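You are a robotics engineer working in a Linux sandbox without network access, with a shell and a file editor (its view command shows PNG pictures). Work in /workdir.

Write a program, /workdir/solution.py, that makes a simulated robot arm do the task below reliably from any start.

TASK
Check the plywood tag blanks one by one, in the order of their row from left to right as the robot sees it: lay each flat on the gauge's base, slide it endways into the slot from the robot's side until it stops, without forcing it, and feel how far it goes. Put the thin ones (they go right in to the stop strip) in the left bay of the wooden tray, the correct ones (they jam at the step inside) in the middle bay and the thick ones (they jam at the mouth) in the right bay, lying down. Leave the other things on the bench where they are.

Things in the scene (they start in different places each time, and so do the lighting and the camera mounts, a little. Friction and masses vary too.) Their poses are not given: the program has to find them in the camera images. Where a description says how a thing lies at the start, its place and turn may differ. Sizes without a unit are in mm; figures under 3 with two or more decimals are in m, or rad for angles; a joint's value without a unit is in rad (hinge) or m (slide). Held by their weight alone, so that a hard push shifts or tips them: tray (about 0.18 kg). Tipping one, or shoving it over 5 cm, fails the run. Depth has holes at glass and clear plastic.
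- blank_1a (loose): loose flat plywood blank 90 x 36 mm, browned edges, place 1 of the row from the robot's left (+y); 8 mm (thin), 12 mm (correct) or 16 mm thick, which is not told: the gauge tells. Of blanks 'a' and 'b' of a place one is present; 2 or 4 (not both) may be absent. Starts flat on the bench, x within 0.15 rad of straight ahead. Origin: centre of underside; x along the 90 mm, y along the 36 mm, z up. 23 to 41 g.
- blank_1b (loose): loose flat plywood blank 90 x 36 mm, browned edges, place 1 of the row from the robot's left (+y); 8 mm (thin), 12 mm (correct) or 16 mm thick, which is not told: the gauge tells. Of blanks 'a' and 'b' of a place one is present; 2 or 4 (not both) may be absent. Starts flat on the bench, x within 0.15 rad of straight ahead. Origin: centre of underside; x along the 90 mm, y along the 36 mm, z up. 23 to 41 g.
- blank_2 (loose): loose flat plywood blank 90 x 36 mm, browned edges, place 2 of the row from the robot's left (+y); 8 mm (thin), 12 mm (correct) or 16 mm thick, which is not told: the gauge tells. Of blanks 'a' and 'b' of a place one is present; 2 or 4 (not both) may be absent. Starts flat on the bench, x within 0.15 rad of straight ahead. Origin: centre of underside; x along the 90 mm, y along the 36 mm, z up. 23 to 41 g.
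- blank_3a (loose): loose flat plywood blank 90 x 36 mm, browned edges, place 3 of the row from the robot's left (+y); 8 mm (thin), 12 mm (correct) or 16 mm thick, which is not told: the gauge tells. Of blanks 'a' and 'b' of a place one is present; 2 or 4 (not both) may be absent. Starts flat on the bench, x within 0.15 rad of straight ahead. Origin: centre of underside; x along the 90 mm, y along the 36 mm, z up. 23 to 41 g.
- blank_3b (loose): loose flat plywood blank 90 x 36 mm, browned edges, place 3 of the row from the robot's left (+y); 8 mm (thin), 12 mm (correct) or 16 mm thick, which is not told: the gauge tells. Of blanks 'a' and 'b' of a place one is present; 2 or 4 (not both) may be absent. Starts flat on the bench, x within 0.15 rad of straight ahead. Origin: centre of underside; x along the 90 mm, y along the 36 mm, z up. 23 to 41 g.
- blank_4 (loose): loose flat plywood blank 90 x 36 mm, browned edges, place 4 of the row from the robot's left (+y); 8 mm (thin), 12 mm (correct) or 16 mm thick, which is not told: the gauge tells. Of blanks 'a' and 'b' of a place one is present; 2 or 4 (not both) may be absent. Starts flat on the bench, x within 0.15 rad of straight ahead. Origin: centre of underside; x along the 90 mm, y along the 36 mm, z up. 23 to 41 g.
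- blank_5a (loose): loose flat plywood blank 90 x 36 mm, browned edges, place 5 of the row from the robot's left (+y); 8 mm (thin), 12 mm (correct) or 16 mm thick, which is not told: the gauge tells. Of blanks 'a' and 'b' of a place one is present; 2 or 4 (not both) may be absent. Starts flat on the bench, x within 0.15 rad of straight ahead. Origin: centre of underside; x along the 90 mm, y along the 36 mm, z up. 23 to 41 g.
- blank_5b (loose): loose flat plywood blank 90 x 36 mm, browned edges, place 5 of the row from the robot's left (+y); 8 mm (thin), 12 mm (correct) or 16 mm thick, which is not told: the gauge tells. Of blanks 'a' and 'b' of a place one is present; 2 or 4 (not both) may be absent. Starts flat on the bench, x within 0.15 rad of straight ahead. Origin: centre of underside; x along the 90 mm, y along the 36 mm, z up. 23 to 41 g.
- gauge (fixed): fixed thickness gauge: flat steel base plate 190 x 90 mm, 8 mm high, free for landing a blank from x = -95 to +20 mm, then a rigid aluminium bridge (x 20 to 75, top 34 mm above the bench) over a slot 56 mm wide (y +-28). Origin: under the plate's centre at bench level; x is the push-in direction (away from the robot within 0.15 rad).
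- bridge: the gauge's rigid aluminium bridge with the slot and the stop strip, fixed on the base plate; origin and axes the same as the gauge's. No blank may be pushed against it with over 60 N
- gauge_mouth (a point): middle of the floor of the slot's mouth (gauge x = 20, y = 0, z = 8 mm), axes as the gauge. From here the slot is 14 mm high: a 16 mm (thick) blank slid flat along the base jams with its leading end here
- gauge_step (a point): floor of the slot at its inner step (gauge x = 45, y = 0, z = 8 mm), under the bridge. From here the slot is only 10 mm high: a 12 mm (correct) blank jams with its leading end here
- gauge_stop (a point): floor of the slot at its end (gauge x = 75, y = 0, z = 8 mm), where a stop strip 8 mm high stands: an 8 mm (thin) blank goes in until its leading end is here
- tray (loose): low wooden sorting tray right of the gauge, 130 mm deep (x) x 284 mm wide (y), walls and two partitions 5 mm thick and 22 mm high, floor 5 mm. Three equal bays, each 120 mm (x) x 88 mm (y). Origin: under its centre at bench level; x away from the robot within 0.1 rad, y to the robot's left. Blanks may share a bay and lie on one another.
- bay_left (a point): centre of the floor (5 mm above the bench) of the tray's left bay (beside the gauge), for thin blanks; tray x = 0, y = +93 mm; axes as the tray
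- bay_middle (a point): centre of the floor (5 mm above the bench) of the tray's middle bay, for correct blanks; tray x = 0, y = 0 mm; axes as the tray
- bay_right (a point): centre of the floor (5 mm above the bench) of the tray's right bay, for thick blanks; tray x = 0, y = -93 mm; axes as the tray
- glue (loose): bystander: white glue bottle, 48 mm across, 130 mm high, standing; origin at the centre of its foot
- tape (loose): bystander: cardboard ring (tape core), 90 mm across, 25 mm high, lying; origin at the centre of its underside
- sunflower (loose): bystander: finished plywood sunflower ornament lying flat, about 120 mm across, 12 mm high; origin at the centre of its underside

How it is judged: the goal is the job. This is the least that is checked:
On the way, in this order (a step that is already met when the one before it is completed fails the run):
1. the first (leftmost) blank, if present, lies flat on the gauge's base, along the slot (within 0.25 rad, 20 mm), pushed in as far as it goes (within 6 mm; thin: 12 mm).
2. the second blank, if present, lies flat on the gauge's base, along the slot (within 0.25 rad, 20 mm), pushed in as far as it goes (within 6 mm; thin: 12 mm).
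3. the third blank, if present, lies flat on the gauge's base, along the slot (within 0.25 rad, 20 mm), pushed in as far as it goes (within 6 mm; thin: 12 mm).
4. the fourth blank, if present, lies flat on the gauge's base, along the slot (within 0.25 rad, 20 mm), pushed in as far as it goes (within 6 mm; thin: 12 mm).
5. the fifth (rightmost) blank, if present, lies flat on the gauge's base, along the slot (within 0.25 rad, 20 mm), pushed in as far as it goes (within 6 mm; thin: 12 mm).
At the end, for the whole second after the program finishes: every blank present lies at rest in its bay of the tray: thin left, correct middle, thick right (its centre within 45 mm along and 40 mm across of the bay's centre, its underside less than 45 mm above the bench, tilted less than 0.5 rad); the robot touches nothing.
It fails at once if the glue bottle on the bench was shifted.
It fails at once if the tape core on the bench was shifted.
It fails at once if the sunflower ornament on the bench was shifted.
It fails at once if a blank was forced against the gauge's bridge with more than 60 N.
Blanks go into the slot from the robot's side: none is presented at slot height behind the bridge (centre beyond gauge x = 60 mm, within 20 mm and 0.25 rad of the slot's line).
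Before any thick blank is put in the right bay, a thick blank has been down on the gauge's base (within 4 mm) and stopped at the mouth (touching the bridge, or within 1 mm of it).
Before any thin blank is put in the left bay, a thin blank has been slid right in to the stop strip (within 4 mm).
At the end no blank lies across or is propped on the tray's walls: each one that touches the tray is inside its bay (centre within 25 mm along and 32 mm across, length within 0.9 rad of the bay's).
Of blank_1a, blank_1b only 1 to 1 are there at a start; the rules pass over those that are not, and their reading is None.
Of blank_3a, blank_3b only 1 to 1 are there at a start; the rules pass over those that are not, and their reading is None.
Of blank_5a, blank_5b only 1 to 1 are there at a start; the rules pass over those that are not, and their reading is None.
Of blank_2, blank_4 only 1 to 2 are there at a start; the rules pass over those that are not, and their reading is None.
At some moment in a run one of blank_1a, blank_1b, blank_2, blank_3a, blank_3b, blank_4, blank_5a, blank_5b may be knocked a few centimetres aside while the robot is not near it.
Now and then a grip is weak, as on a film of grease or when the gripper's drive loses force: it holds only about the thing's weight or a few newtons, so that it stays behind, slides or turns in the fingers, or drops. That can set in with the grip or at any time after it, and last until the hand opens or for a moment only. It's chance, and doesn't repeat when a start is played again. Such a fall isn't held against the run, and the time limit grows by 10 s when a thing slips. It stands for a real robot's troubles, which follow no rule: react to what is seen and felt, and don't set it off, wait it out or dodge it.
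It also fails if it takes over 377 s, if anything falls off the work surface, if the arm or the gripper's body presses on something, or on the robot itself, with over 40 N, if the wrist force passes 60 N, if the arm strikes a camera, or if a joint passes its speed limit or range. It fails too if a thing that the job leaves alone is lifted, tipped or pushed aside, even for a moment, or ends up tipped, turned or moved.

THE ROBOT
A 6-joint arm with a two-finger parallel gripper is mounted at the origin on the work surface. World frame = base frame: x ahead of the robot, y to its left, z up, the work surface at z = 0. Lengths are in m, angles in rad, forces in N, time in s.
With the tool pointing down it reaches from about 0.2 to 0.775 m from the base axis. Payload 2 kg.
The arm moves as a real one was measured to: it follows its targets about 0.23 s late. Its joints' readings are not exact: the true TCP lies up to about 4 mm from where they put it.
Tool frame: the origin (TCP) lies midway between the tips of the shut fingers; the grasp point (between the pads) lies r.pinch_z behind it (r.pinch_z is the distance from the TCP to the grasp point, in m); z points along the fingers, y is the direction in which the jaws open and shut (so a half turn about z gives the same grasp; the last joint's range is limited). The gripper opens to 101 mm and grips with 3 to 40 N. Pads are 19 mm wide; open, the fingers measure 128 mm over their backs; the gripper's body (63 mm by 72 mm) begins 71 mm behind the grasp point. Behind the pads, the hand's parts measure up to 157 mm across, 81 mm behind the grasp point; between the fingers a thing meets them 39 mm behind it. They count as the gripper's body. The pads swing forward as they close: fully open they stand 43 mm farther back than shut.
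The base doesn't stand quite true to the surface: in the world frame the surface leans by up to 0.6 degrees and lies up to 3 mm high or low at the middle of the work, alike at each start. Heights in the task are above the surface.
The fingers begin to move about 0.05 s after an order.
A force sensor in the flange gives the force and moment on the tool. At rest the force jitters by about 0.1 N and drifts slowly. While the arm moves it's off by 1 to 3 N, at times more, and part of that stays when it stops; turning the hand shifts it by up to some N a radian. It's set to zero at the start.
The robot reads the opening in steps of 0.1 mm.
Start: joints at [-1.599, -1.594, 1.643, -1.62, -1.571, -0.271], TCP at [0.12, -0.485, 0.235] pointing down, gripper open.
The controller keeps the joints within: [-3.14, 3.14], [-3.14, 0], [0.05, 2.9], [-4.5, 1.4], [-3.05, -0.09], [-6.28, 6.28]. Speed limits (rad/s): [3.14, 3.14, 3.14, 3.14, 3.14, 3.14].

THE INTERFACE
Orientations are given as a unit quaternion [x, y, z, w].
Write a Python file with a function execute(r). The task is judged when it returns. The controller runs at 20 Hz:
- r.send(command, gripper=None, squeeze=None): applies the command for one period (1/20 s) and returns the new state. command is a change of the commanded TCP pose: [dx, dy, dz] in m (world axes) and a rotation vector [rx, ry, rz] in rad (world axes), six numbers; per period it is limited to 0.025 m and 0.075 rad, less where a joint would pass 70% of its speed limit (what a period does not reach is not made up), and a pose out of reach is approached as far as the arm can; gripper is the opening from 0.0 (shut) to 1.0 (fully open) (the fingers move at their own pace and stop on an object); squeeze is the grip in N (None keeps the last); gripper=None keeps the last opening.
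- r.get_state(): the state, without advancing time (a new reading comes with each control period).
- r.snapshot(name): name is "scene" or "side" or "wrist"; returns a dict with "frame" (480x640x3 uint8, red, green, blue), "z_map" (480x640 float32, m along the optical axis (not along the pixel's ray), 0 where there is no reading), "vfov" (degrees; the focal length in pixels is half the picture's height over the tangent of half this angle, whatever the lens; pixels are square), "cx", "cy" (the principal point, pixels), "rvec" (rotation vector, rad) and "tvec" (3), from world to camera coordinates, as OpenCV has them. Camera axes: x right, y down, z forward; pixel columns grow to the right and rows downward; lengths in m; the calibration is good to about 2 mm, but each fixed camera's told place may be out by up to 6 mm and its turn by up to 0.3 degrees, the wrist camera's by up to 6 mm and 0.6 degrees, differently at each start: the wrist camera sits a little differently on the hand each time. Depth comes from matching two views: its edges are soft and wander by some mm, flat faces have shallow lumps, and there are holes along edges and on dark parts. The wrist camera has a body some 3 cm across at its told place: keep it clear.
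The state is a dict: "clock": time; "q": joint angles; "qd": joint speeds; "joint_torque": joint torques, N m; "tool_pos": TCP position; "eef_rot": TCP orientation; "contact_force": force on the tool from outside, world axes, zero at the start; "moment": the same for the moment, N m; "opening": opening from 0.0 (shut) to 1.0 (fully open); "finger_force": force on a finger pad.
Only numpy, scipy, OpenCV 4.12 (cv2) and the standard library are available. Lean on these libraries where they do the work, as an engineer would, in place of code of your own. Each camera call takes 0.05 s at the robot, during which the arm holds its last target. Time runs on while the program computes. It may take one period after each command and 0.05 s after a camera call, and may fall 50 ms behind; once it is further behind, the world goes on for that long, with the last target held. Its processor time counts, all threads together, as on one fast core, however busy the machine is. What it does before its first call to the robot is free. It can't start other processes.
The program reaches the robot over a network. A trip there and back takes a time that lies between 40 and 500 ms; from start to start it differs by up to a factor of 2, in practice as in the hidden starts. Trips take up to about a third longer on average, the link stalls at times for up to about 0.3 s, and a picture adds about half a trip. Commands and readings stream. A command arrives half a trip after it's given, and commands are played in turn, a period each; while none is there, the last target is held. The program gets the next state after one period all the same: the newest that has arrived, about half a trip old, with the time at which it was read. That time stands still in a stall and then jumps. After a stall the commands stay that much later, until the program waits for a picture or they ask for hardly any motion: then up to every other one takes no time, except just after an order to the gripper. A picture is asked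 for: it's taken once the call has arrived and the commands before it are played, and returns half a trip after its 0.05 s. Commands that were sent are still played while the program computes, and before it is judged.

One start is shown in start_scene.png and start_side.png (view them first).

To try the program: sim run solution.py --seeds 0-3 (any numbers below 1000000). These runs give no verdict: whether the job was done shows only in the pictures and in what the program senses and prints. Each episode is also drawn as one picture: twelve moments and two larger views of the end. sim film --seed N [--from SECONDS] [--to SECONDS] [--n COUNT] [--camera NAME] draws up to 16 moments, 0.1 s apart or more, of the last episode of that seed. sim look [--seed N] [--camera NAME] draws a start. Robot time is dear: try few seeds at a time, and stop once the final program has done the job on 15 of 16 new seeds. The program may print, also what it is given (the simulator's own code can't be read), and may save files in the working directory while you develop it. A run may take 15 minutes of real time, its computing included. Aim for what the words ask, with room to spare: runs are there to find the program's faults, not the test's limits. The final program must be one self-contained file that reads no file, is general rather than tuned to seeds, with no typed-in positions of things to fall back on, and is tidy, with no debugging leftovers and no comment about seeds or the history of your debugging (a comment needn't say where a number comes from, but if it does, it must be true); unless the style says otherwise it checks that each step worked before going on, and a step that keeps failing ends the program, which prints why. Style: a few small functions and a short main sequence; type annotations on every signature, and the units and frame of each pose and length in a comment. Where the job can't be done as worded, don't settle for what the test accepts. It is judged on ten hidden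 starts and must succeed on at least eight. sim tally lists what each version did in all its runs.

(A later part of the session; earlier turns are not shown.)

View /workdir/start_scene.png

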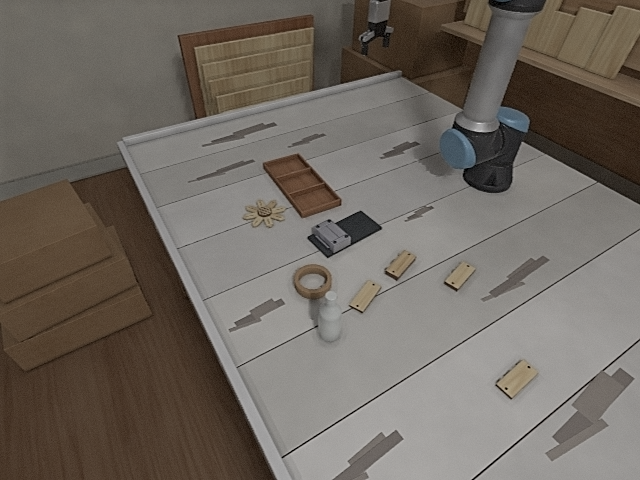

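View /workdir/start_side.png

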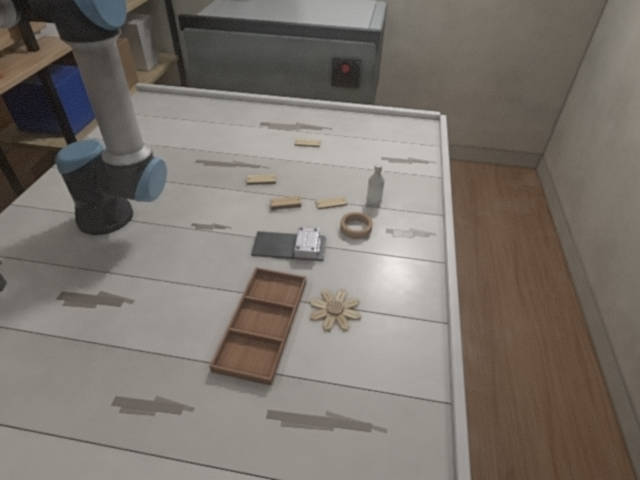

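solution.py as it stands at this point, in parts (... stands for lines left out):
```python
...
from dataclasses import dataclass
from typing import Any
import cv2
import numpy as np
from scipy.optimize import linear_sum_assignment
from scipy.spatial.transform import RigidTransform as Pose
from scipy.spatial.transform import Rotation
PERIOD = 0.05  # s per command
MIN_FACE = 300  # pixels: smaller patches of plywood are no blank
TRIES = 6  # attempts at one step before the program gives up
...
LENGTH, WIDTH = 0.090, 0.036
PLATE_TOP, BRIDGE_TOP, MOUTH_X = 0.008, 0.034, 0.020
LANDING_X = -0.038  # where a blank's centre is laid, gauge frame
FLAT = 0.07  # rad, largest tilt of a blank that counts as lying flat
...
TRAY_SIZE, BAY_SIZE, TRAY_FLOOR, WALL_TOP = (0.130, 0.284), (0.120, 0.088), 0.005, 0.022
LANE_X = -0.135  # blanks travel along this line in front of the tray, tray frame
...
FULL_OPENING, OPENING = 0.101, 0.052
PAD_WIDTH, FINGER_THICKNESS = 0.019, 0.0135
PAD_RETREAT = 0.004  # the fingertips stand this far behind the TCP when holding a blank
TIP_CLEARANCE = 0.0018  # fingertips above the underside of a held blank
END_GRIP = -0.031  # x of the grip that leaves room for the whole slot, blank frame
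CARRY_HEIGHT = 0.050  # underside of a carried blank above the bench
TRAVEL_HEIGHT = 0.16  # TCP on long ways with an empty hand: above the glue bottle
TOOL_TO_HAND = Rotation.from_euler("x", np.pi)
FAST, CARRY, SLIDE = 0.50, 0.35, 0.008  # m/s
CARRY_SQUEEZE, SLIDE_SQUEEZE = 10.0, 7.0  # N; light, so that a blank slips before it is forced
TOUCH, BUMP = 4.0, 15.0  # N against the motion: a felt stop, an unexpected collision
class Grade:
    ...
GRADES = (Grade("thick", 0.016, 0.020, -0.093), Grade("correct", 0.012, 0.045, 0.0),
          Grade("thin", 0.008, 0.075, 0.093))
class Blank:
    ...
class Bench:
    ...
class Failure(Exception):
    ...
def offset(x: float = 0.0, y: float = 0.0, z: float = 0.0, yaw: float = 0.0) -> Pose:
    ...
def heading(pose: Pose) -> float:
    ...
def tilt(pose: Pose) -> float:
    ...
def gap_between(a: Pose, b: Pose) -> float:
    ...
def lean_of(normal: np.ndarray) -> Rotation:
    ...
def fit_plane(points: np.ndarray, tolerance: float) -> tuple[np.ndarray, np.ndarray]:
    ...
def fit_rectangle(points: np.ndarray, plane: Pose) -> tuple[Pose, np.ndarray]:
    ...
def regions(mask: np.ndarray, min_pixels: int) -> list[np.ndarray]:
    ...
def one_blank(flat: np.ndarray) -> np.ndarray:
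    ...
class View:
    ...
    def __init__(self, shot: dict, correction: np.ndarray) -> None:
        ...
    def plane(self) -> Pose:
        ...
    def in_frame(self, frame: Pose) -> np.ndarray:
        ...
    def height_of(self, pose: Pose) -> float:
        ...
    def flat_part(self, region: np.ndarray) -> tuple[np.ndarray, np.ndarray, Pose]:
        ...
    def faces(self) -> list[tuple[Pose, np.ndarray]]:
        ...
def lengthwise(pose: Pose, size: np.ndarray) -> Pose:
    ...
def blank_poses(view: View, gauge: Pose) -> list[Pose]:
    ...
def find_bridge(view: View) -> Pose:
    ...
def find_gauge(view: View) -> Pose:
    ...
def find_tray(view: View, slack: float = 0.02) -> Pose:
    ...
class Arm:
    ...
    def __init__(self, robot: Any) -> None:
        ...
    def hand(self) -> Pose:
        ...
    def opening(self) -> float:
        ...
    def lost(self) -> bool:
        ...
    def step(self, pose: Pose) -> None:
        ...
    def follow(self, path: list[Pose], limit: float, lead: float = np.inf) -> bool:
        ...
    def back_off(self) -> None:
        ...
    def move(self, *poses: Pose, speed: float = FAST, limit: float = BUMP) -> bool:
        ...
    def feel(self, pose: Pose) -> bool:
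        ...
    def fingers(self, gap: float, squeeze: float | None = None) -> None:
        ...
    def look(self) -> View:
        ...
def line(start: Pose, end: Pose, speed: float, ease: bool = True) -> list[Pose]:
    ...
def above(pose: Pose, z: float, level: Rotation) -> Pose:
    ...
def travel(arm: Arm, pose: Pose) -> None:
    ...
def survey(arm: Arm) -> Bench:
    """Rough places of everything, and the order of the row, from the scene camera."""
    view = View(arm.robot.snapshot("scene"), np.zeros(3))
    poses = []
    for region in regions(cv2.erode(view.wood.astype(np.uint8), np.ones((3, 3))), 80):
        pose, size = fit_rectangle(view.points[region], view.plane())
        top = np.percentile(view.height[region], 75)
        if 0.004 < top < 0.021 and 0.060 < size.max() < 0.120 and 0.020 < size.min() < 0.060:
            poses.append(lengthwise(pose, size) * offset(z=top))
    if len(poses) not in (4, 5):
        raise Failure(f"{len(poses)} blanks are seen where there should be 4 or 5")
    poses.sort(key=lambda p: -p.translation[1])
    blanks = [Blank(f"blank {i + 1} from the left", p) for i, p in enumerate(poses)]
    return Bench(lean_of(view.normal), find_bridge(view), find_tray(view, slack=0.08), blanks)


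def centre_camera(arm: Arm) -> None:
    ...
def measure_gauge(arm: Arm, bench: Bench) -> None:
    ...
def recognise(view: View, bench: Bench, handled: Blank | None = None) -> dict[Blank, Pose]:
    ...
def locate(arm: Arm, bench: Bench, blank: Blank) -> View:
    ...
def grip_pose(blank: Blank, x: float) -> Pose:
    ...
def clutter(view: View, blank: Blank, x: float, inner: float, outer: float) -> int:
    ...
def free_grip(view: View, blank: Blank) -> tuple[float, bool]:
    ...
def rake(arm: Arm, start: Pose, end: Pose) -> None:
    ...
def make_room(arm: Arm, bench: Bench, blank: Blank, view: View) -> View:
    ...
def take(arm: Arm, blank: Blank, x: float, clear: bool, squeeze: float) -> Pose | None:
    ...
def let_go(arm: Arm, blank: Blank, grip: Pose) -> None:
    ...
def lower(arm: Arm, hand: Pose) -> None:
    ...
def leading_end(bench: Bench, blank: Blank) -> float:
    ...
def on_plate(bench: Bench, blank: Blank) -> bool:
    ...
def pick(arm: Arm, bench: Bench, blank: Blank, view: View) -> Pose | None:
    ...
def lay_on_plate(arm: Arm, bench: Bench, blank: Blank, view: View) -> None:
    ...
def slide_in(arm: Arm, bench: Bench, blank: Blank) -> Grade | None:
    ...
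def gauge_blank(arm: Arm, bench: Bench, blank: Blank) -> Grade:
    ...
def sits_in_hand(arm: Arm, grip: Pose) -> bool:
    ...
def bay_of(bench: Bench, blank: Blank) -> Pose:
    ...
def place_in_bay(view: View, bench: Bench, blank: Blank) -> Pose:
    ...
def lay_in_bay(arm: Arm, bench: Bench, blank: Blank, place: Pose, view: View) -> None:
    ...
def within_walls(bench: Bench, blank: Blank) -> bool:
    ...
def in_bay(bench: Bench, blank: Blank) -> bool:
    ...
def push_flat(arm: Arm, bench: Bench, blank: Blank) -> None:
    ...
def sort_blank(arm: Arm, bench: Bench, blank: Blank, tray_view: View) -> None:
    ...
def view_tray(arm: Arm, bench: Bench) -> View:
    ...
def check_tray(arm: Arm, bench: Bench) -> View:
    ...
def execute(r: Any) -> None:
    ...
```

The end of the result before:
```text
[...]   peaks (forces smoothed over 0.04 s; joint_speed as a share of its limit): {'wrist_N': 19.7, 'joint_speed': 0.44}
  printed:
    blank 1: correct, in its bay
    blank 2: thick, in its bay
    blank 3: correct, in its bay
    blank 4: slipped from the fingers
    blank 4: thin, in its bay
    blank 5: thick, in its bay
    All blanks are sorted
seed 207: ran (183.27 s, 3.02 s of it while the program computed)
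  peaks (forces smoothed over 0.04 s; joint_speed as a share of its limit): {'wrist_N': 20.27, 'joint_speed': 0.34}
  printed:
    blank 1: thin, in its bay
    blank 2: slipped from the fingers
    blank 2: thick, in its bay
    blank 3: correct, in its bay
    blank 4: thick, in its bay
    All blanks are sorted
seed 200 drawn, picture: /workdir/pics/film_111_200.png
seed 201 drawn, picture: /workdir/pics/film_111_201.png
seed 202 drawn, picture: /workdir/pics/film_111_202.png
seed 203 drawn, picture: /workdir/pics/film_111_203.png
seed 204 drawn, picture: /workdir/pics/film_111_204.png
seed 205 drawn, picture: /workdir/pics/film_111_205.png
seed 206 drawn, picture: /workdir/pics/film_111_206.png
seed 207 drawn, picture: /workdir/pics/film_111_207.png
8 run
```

```bash
cd /workdir; sim run solution.py --seeds 208-215 | tee f2.txt | sed 's/ from the left//' | grep -v -e 'stops at' -e drawn; cat f1.txt f2.txt | grep -o 'x = [0-9]*' | sort | uniq -c | xargs; python3 - <<'E'
import cv2,numpy as np,re
fs=re.findall(r'picture: (\S+)',open('f1.txt').read()+open('f2.txt').read())
ims=[]
for f in fs:
    a=cv2.imread(f);b=np.hstack([cv2.resize(a[700:960,100:520],(363,225)),a[:225,:300],a[450:675,900:1200]]);cv2.putText(b,f[-7:-4],(5,20),0,.7,(0,0,255),2);ims.append(b)
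cv2.imwrite('m.png',np.vstack([np.hstack(ims[i:i+2]) for i in range(0,16,2)]))
E
```

View /workdir/m.png

```text
seed 208: ran (211.52 s, 4.03 s of it while the program computed)
  peaks (forces smoothed over 0.04 s; joint_speed as a share of its limit): {'wrist_N': 19.41, 'joint_speed': 0.45}
  printed:
    blank 1: correct, in its bay
    blank 2: thick, in its bay
    blank 3: correct, in its bay
    blank 4: thin, in its bay
    blank 5: correct, in its bay
    All blanks are sorted
seed 209: ran (226.27 s, 3.9 s of it while the program computed)
  peaks (forces smoothed over 0.04 s; joint_speed as a share of its limit): {'wrist_N': 22.94, 'joint_speed': 0.38}
  printed:
    blank 1: thin, in its bay
    blank 2: thick, in its bay
    blank 3: thin, in its bay
    blank 4: thin, in its bay
    blank 5: correct, in its bay
    All blanks are sorted
seed 210: ran (188.35 s, 3.41 s of it while the program computed)
  peaks (forces smoothed over 0.04 s; joint_speed as a share of its limit): {'wrist_N': 20.0, 'joint_speed': 0.33}
  printed:
    blank 1: correct, in its bay
    blank 2: thick, in its bay
    blank 3: correct, in its bay
    blank 4: slipped from the fingers
    blank 4: correct, in its bay
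    All blanks are sorted
seed 211: ran (169.71 s, 1.79 s of it while the program computed)
  peaks (forces smoothed over 0.04 s; joint_speed as a share of its limit): {'wrist_N': 22.99, 'joint_speed': 0.39}
  printed:
    blank 1: correct, in its bay
    blank 2: thick, in its bay
    blank 3: thin, in its bay
    blank 4: correct, in its bay
    All blanks are sorted
seed 212: ran (224.87 s, 2.49 s of it while the program computed)
  peaks (forces smoothed over 0.04 s; joint_speed as a share of its limit): {'wrist_N': 20.28, 'joint_speed': 0.42}
  printed:
    blank 1: thin, in its bay
    blank 2: thick, in its bay
    blank 3: correct, in its bay
    blank 4: slipped from the fingers
    blank 4: thin, in its bay
    blank 5: correct, in its bay
    All blanks are sorted
seed 213: ran (217.77 s, 2.03 s of it while the program computed)
  peaks (forces smoothed over 0.04 s; joint_speed as a share of its limit): {'wrist_N': 23.11, 'joint_speed': 0.36}
  printed:
    blank 1: slipped from the fingers
    blank 1: thin, in its bay
    blank 2: thick, in its bay
    blank 3: thin, in its bay
    blank 4: thin, in its bay
    blank 5: correct, in its bay
    All blanks are sorted
seed 214: ran (184.42 s, 2.12 s of it while the program computed)
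  peaks (forces smoothed over 0.04 s; joint_speed as a share of its limit): {'wrist_N': 23.74, 'joint_speed': 0.34}
  printed:
    blank 1: thin, in its bay
    blank 2: thin, in its bay
    blank 3: thin, in its bay
    blank 4: correct, in its bay
    All blanks are sorted
seed 215: ran (223.6 s, 5.58 s of it while the program computed)
  peaks (forces smoothed over 0.04 s; joint_speed as a share of its limit): {'wrist_N': 20.31, 'joint_speed': 0.39}
  printed:
    blank 1: correct, in its bay
    blank 2: no clear stop, gauging it again
    blank 2: thick, in its bay
    blank 3: correct, in its bay
    blank 4: thin, in its bay
    blank 5: correct, in its bay
    All blanks are sorted
8 run
19 x = 20 1 x = 21 1 x = 44 16 x = 45 9 x = 46 7 x = 74 19 x = 75
```

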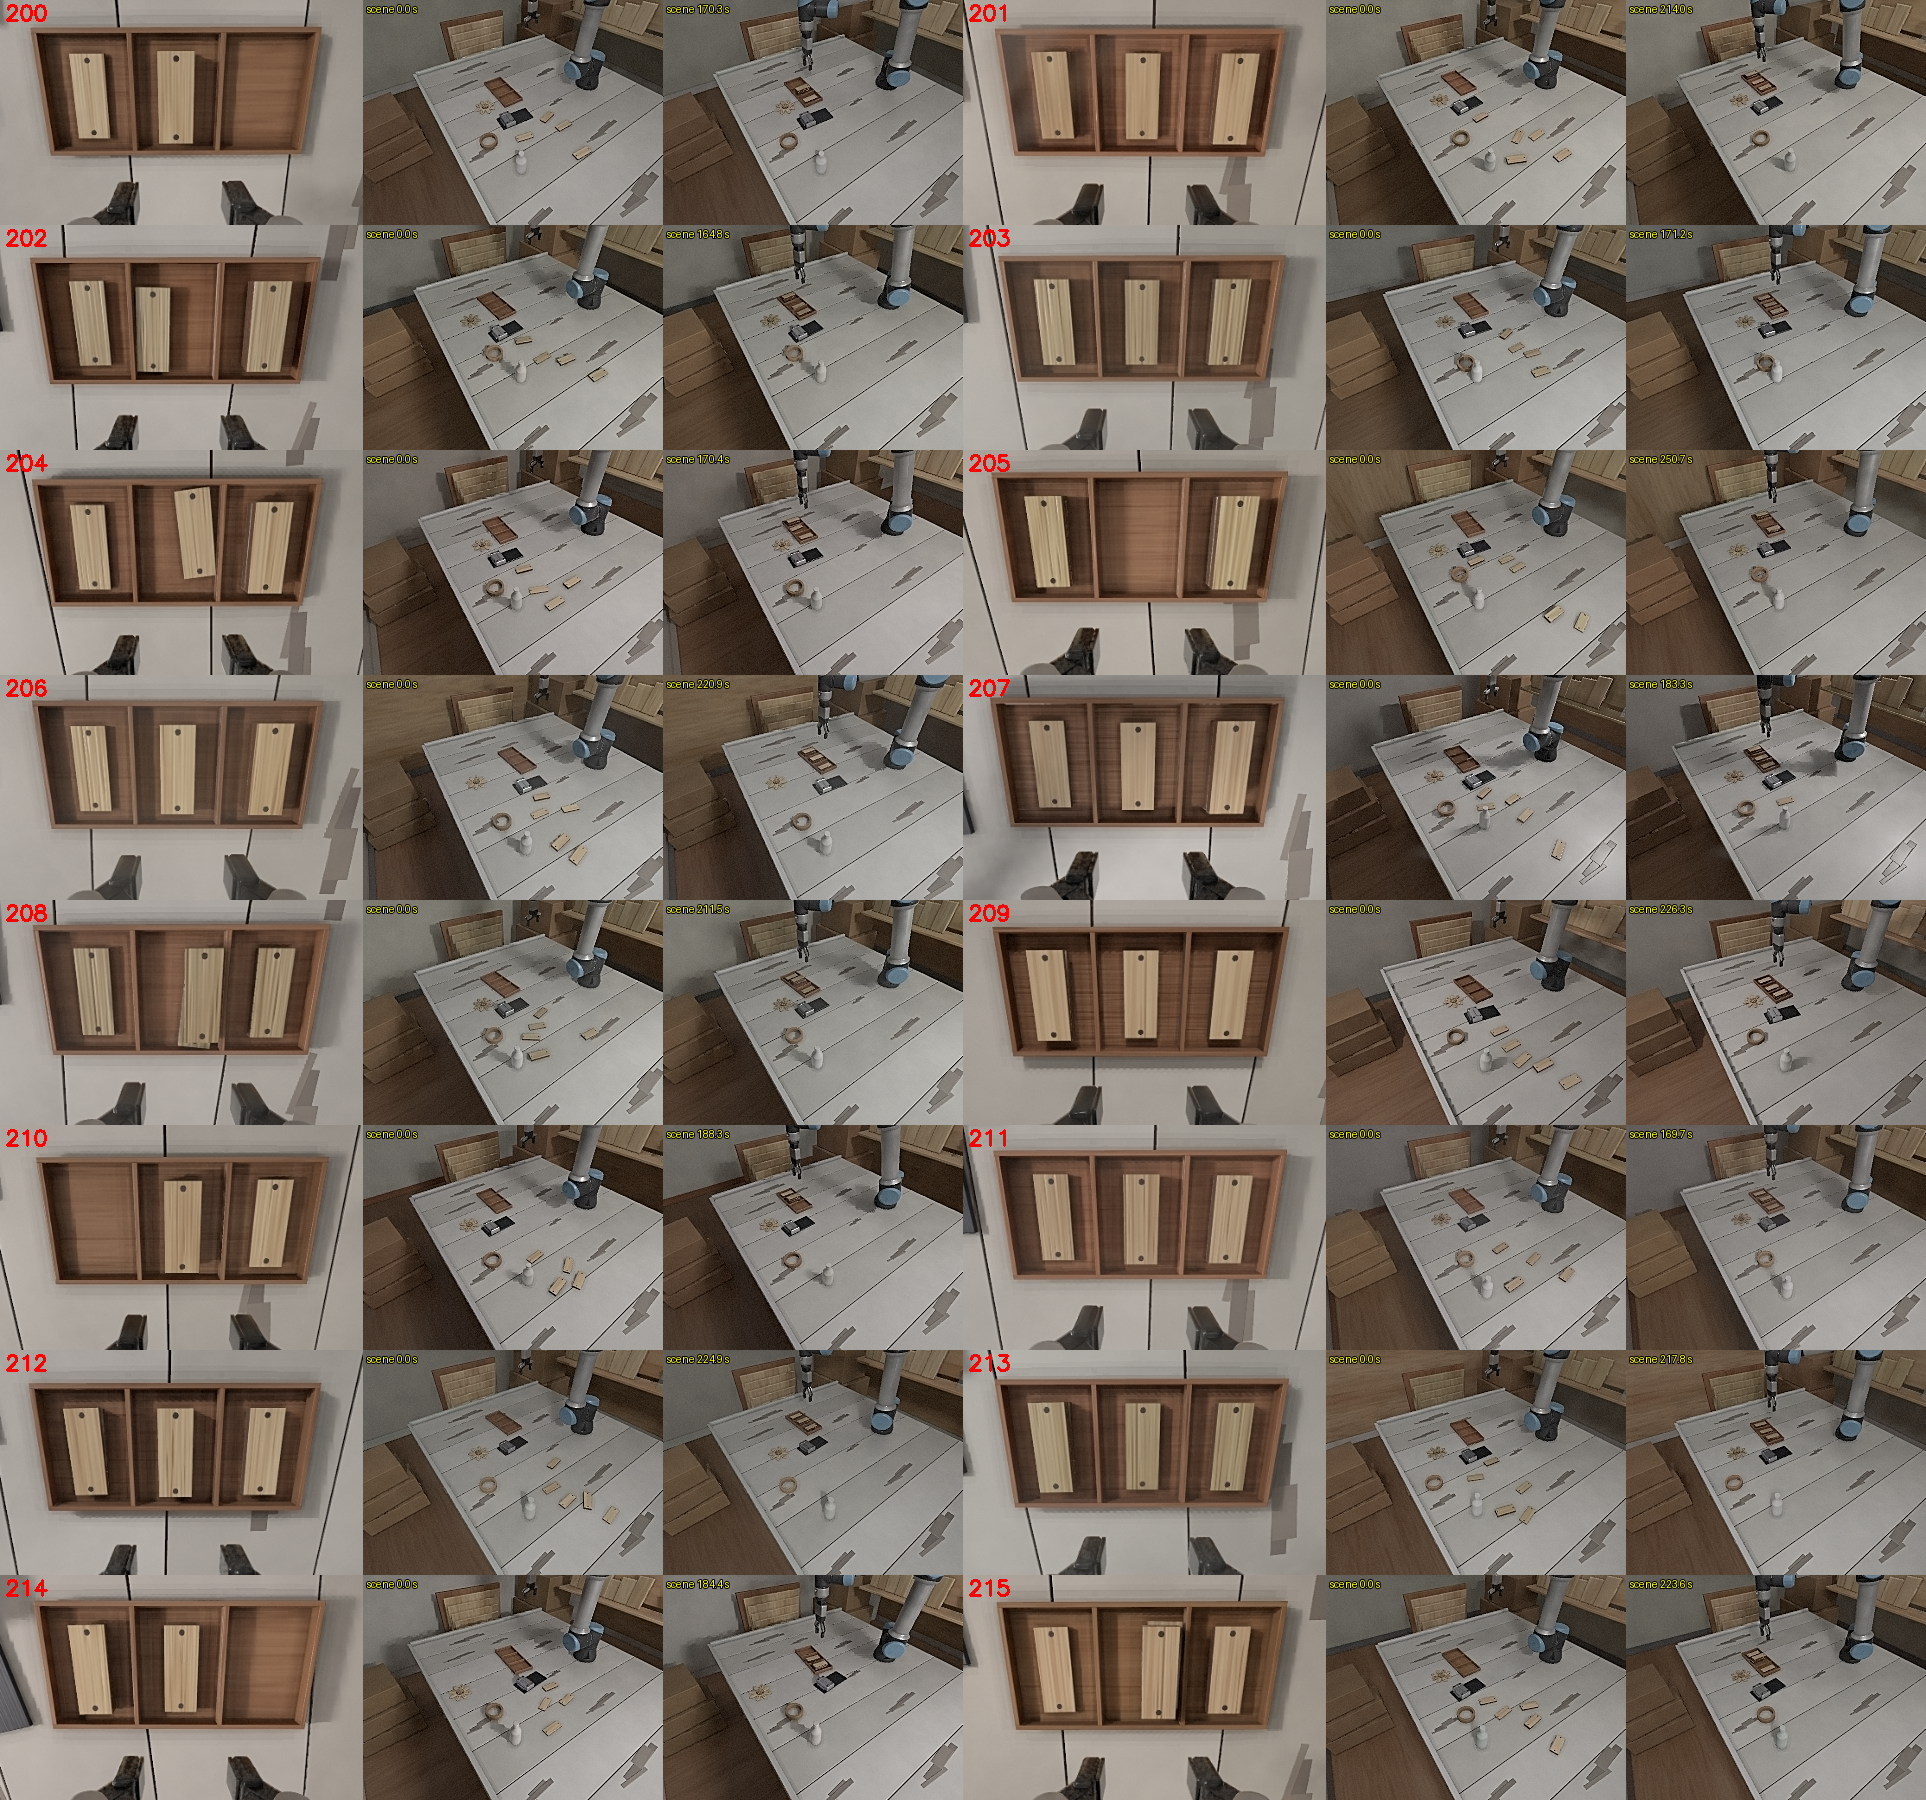

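```bash
cd /workdir; sim look --seed 207 | tee l.txt; python3 - <<'E'
import cv2,numpy as np,re
fs=re.findall(r'picture: (\S+)',open('f1.txt').read()+open('f2.txt').read())
ims=[]
for f in fs:
    a=cv2.imread(f);b=cv2.resize(np.hstack([a[60:200,90:270],a[510:650,990:1170]]),None,fx=1.75,fy=1.75,interpolation=cv2.INTER_CUBIC);cv2.putText(b,f[-7:-4],(5,20),0,.7,(0,0,255),2);ims.append(b)
l=cv2.imread(open('l.txt').read().split()[-1]);ims+=[cv2.resize(l[220:318,230:482],ims[0].shape[1::-1],interpolation=cv2.INTER_CUBIC),ims[0]*0]
cv2.imwrite('m.png',np.vstack([np.hstack(ims[i:i+3]) for i in range(0,18,3)]))
E
sim tally | tail -25
```

View /workdir/m.png

```text
picture: /workdir/pics/look_6.png
versions 1-1: 1 runs
version 2, probe2.py: 24 runs, on seeds 0-23; peak wrist force 0 N, highest fall 0 mm, largest shift of a thing to be left alone 0 mm
version 3, probe2.py: 52 runs, on seeds 0-19,100-131; peak wrist force 0 N, highest fall 0 mm, largest shift of a thing to be left alone 0 mm
version 4, dev.py: 1 runs, on seeds 1; peak wrist force 36 N, highest fall 0 mm, largest shift of a thing to be left alone 0 mm
version 5, dev.py: 3 runs, on seeds 0-2; peak wrist force 55 N, highest fall 0 mm, largest shift of a thing to be left alone 0 mm
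version 6, dev.py: 6 runs, on seeds 3-8; peak wrist force 21 N, highest fall 0 mm, largest shift of a thing to be left alone 0 mm
version 7, devi.py: 2 runs, on seeds 18-19; peak wrist force 19 N, highest fall 31 mm, largest shift of a thing to be left alone 0 mm
version 8, dev.py: 2 runs, on seeds 3,8; peak wrist force 20 N, highest fall 0 mm, largest shift of a thing to be left alone 0 mm
version 9, solution.py: 8 runs, on seeds 100-107; peak wrist force 31 N, highest fall 0 mm, largest shift of a thing to be left alone 0 mm
version 10, devi.py: 2 runs, on seeds 103-104; peak wrist force 20 N, highest fall 11 mm, largest shift of a thing to be left alone 0 mm
version 11, dev.py: 1 runs, on seeds 107; peak wrist force 19 N, highest fall 0 mm, largest shift of a thing to be left alone 0 mm
version 12, devi.py: 1 runs, on seeds 105; peak wrist force 24 N, highest fall 0 mm, largest shift of a thing to be left alone 0 mm
version 13, solution.py as it stands: 16 runs, on seeds 200-215; peak wrist force 24 N, highest fall 1 mm, largest shift of a thing to be left alone 0 mm
```

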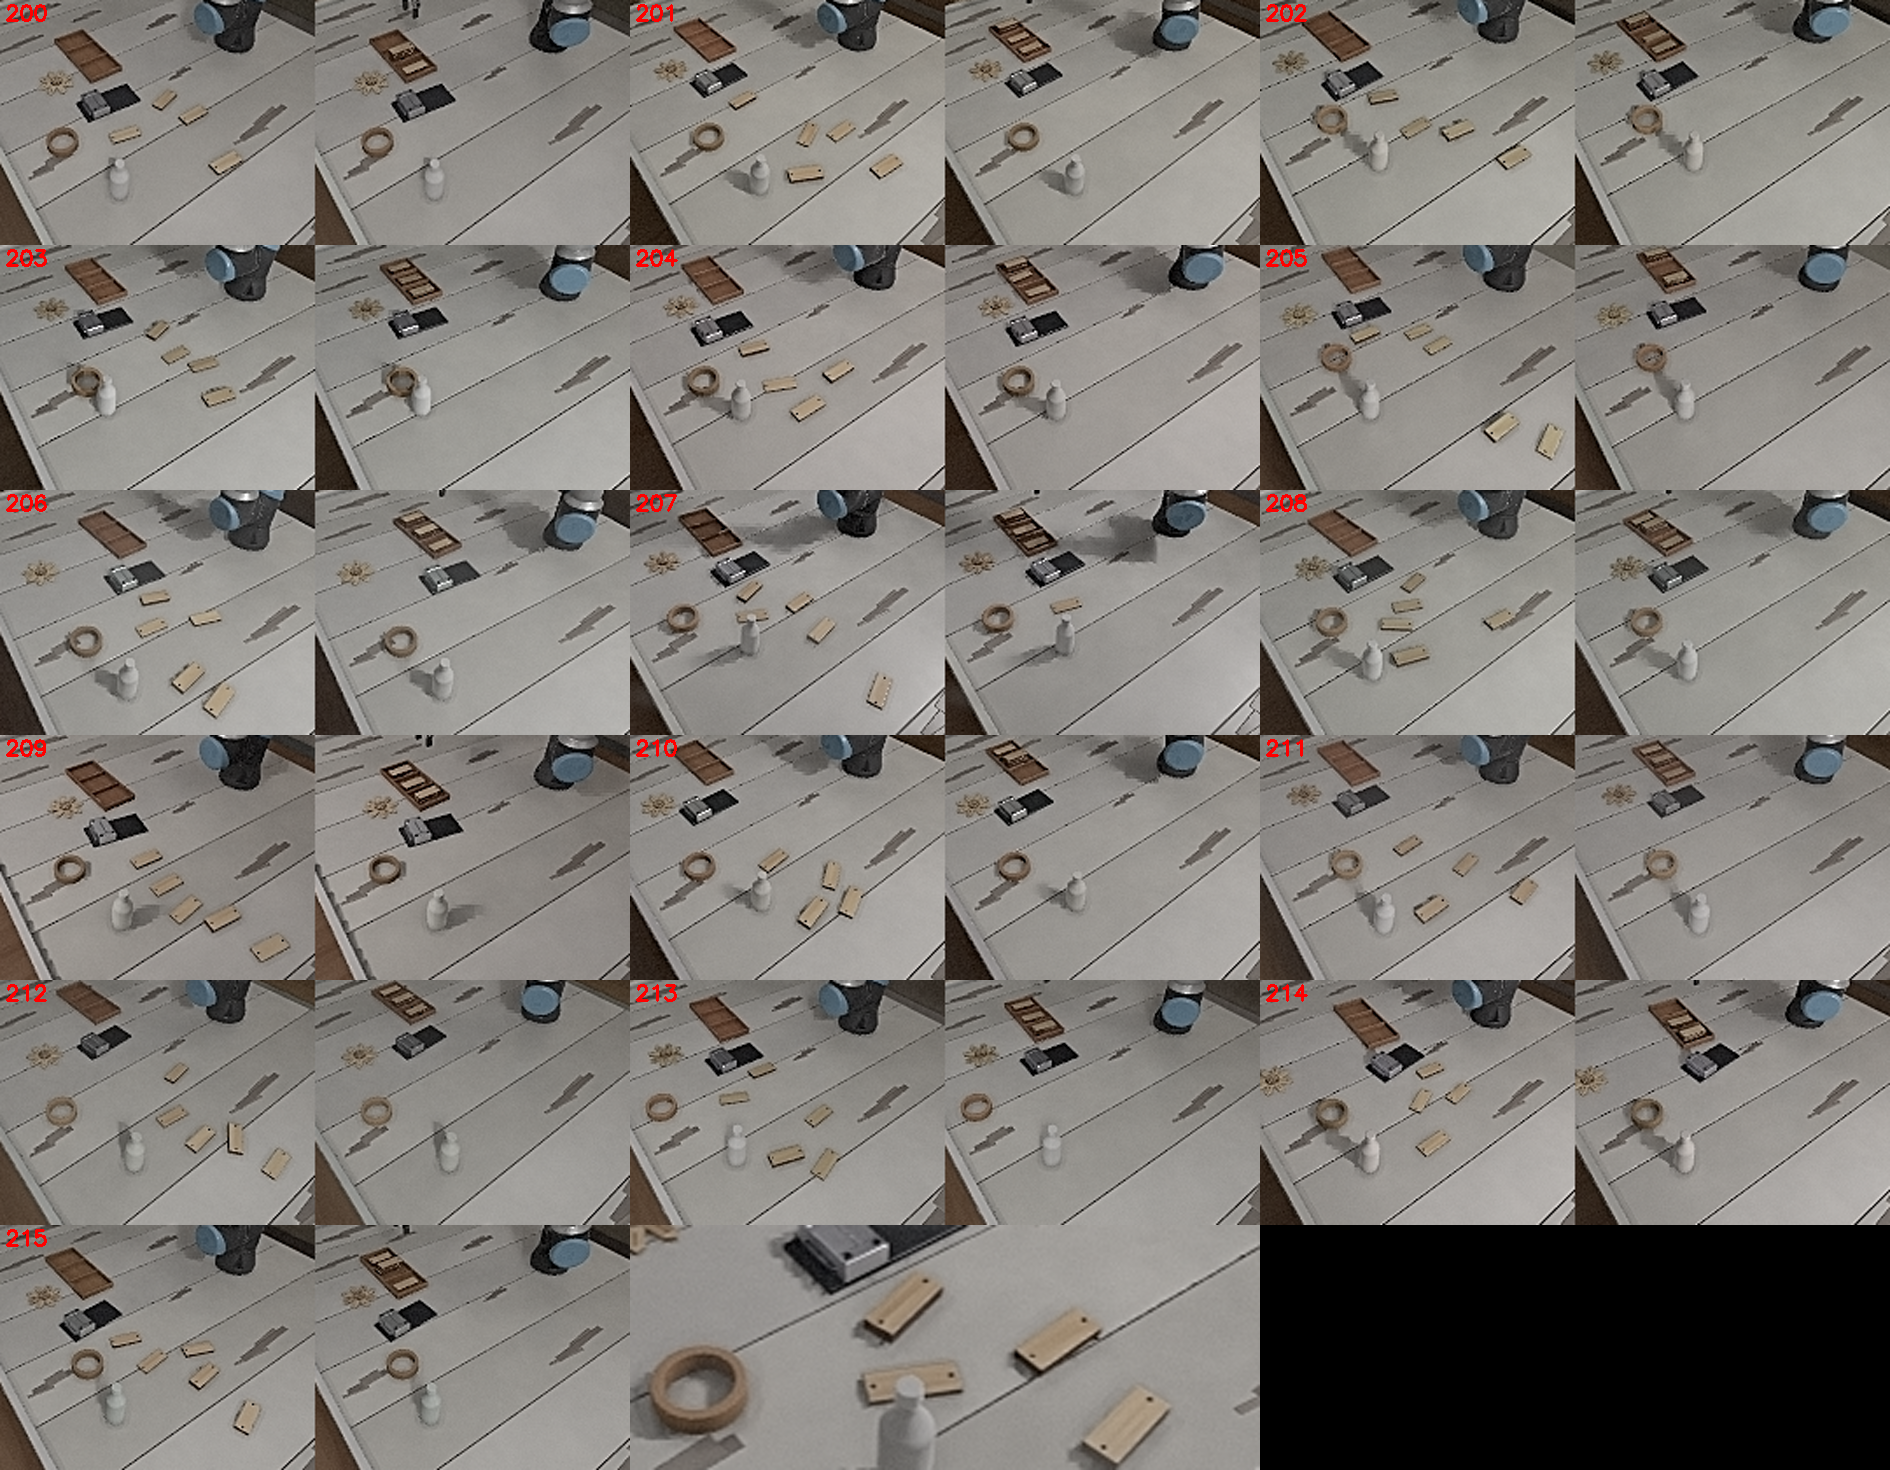

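```bash
cd /workdir; rm -rf d s __pycache__ dev.py devi.py probe*.py t[1-4].py tl.py u.py v1.py v2.py vm.py *.txt *.sh m.png m2.png; ls; grep -n -i -e dbg -e seed -e 'open(' solution.py; sim tally | tail -1
```

```text
pics
solution.py
start_scene.png
start_side.png
version 13, solution.py as it stands: 16 runs, on seeds 200-215; peak wrist force 24 N, highest fall 1 mm, largest shift of a thing to be left alone 0 mm
```

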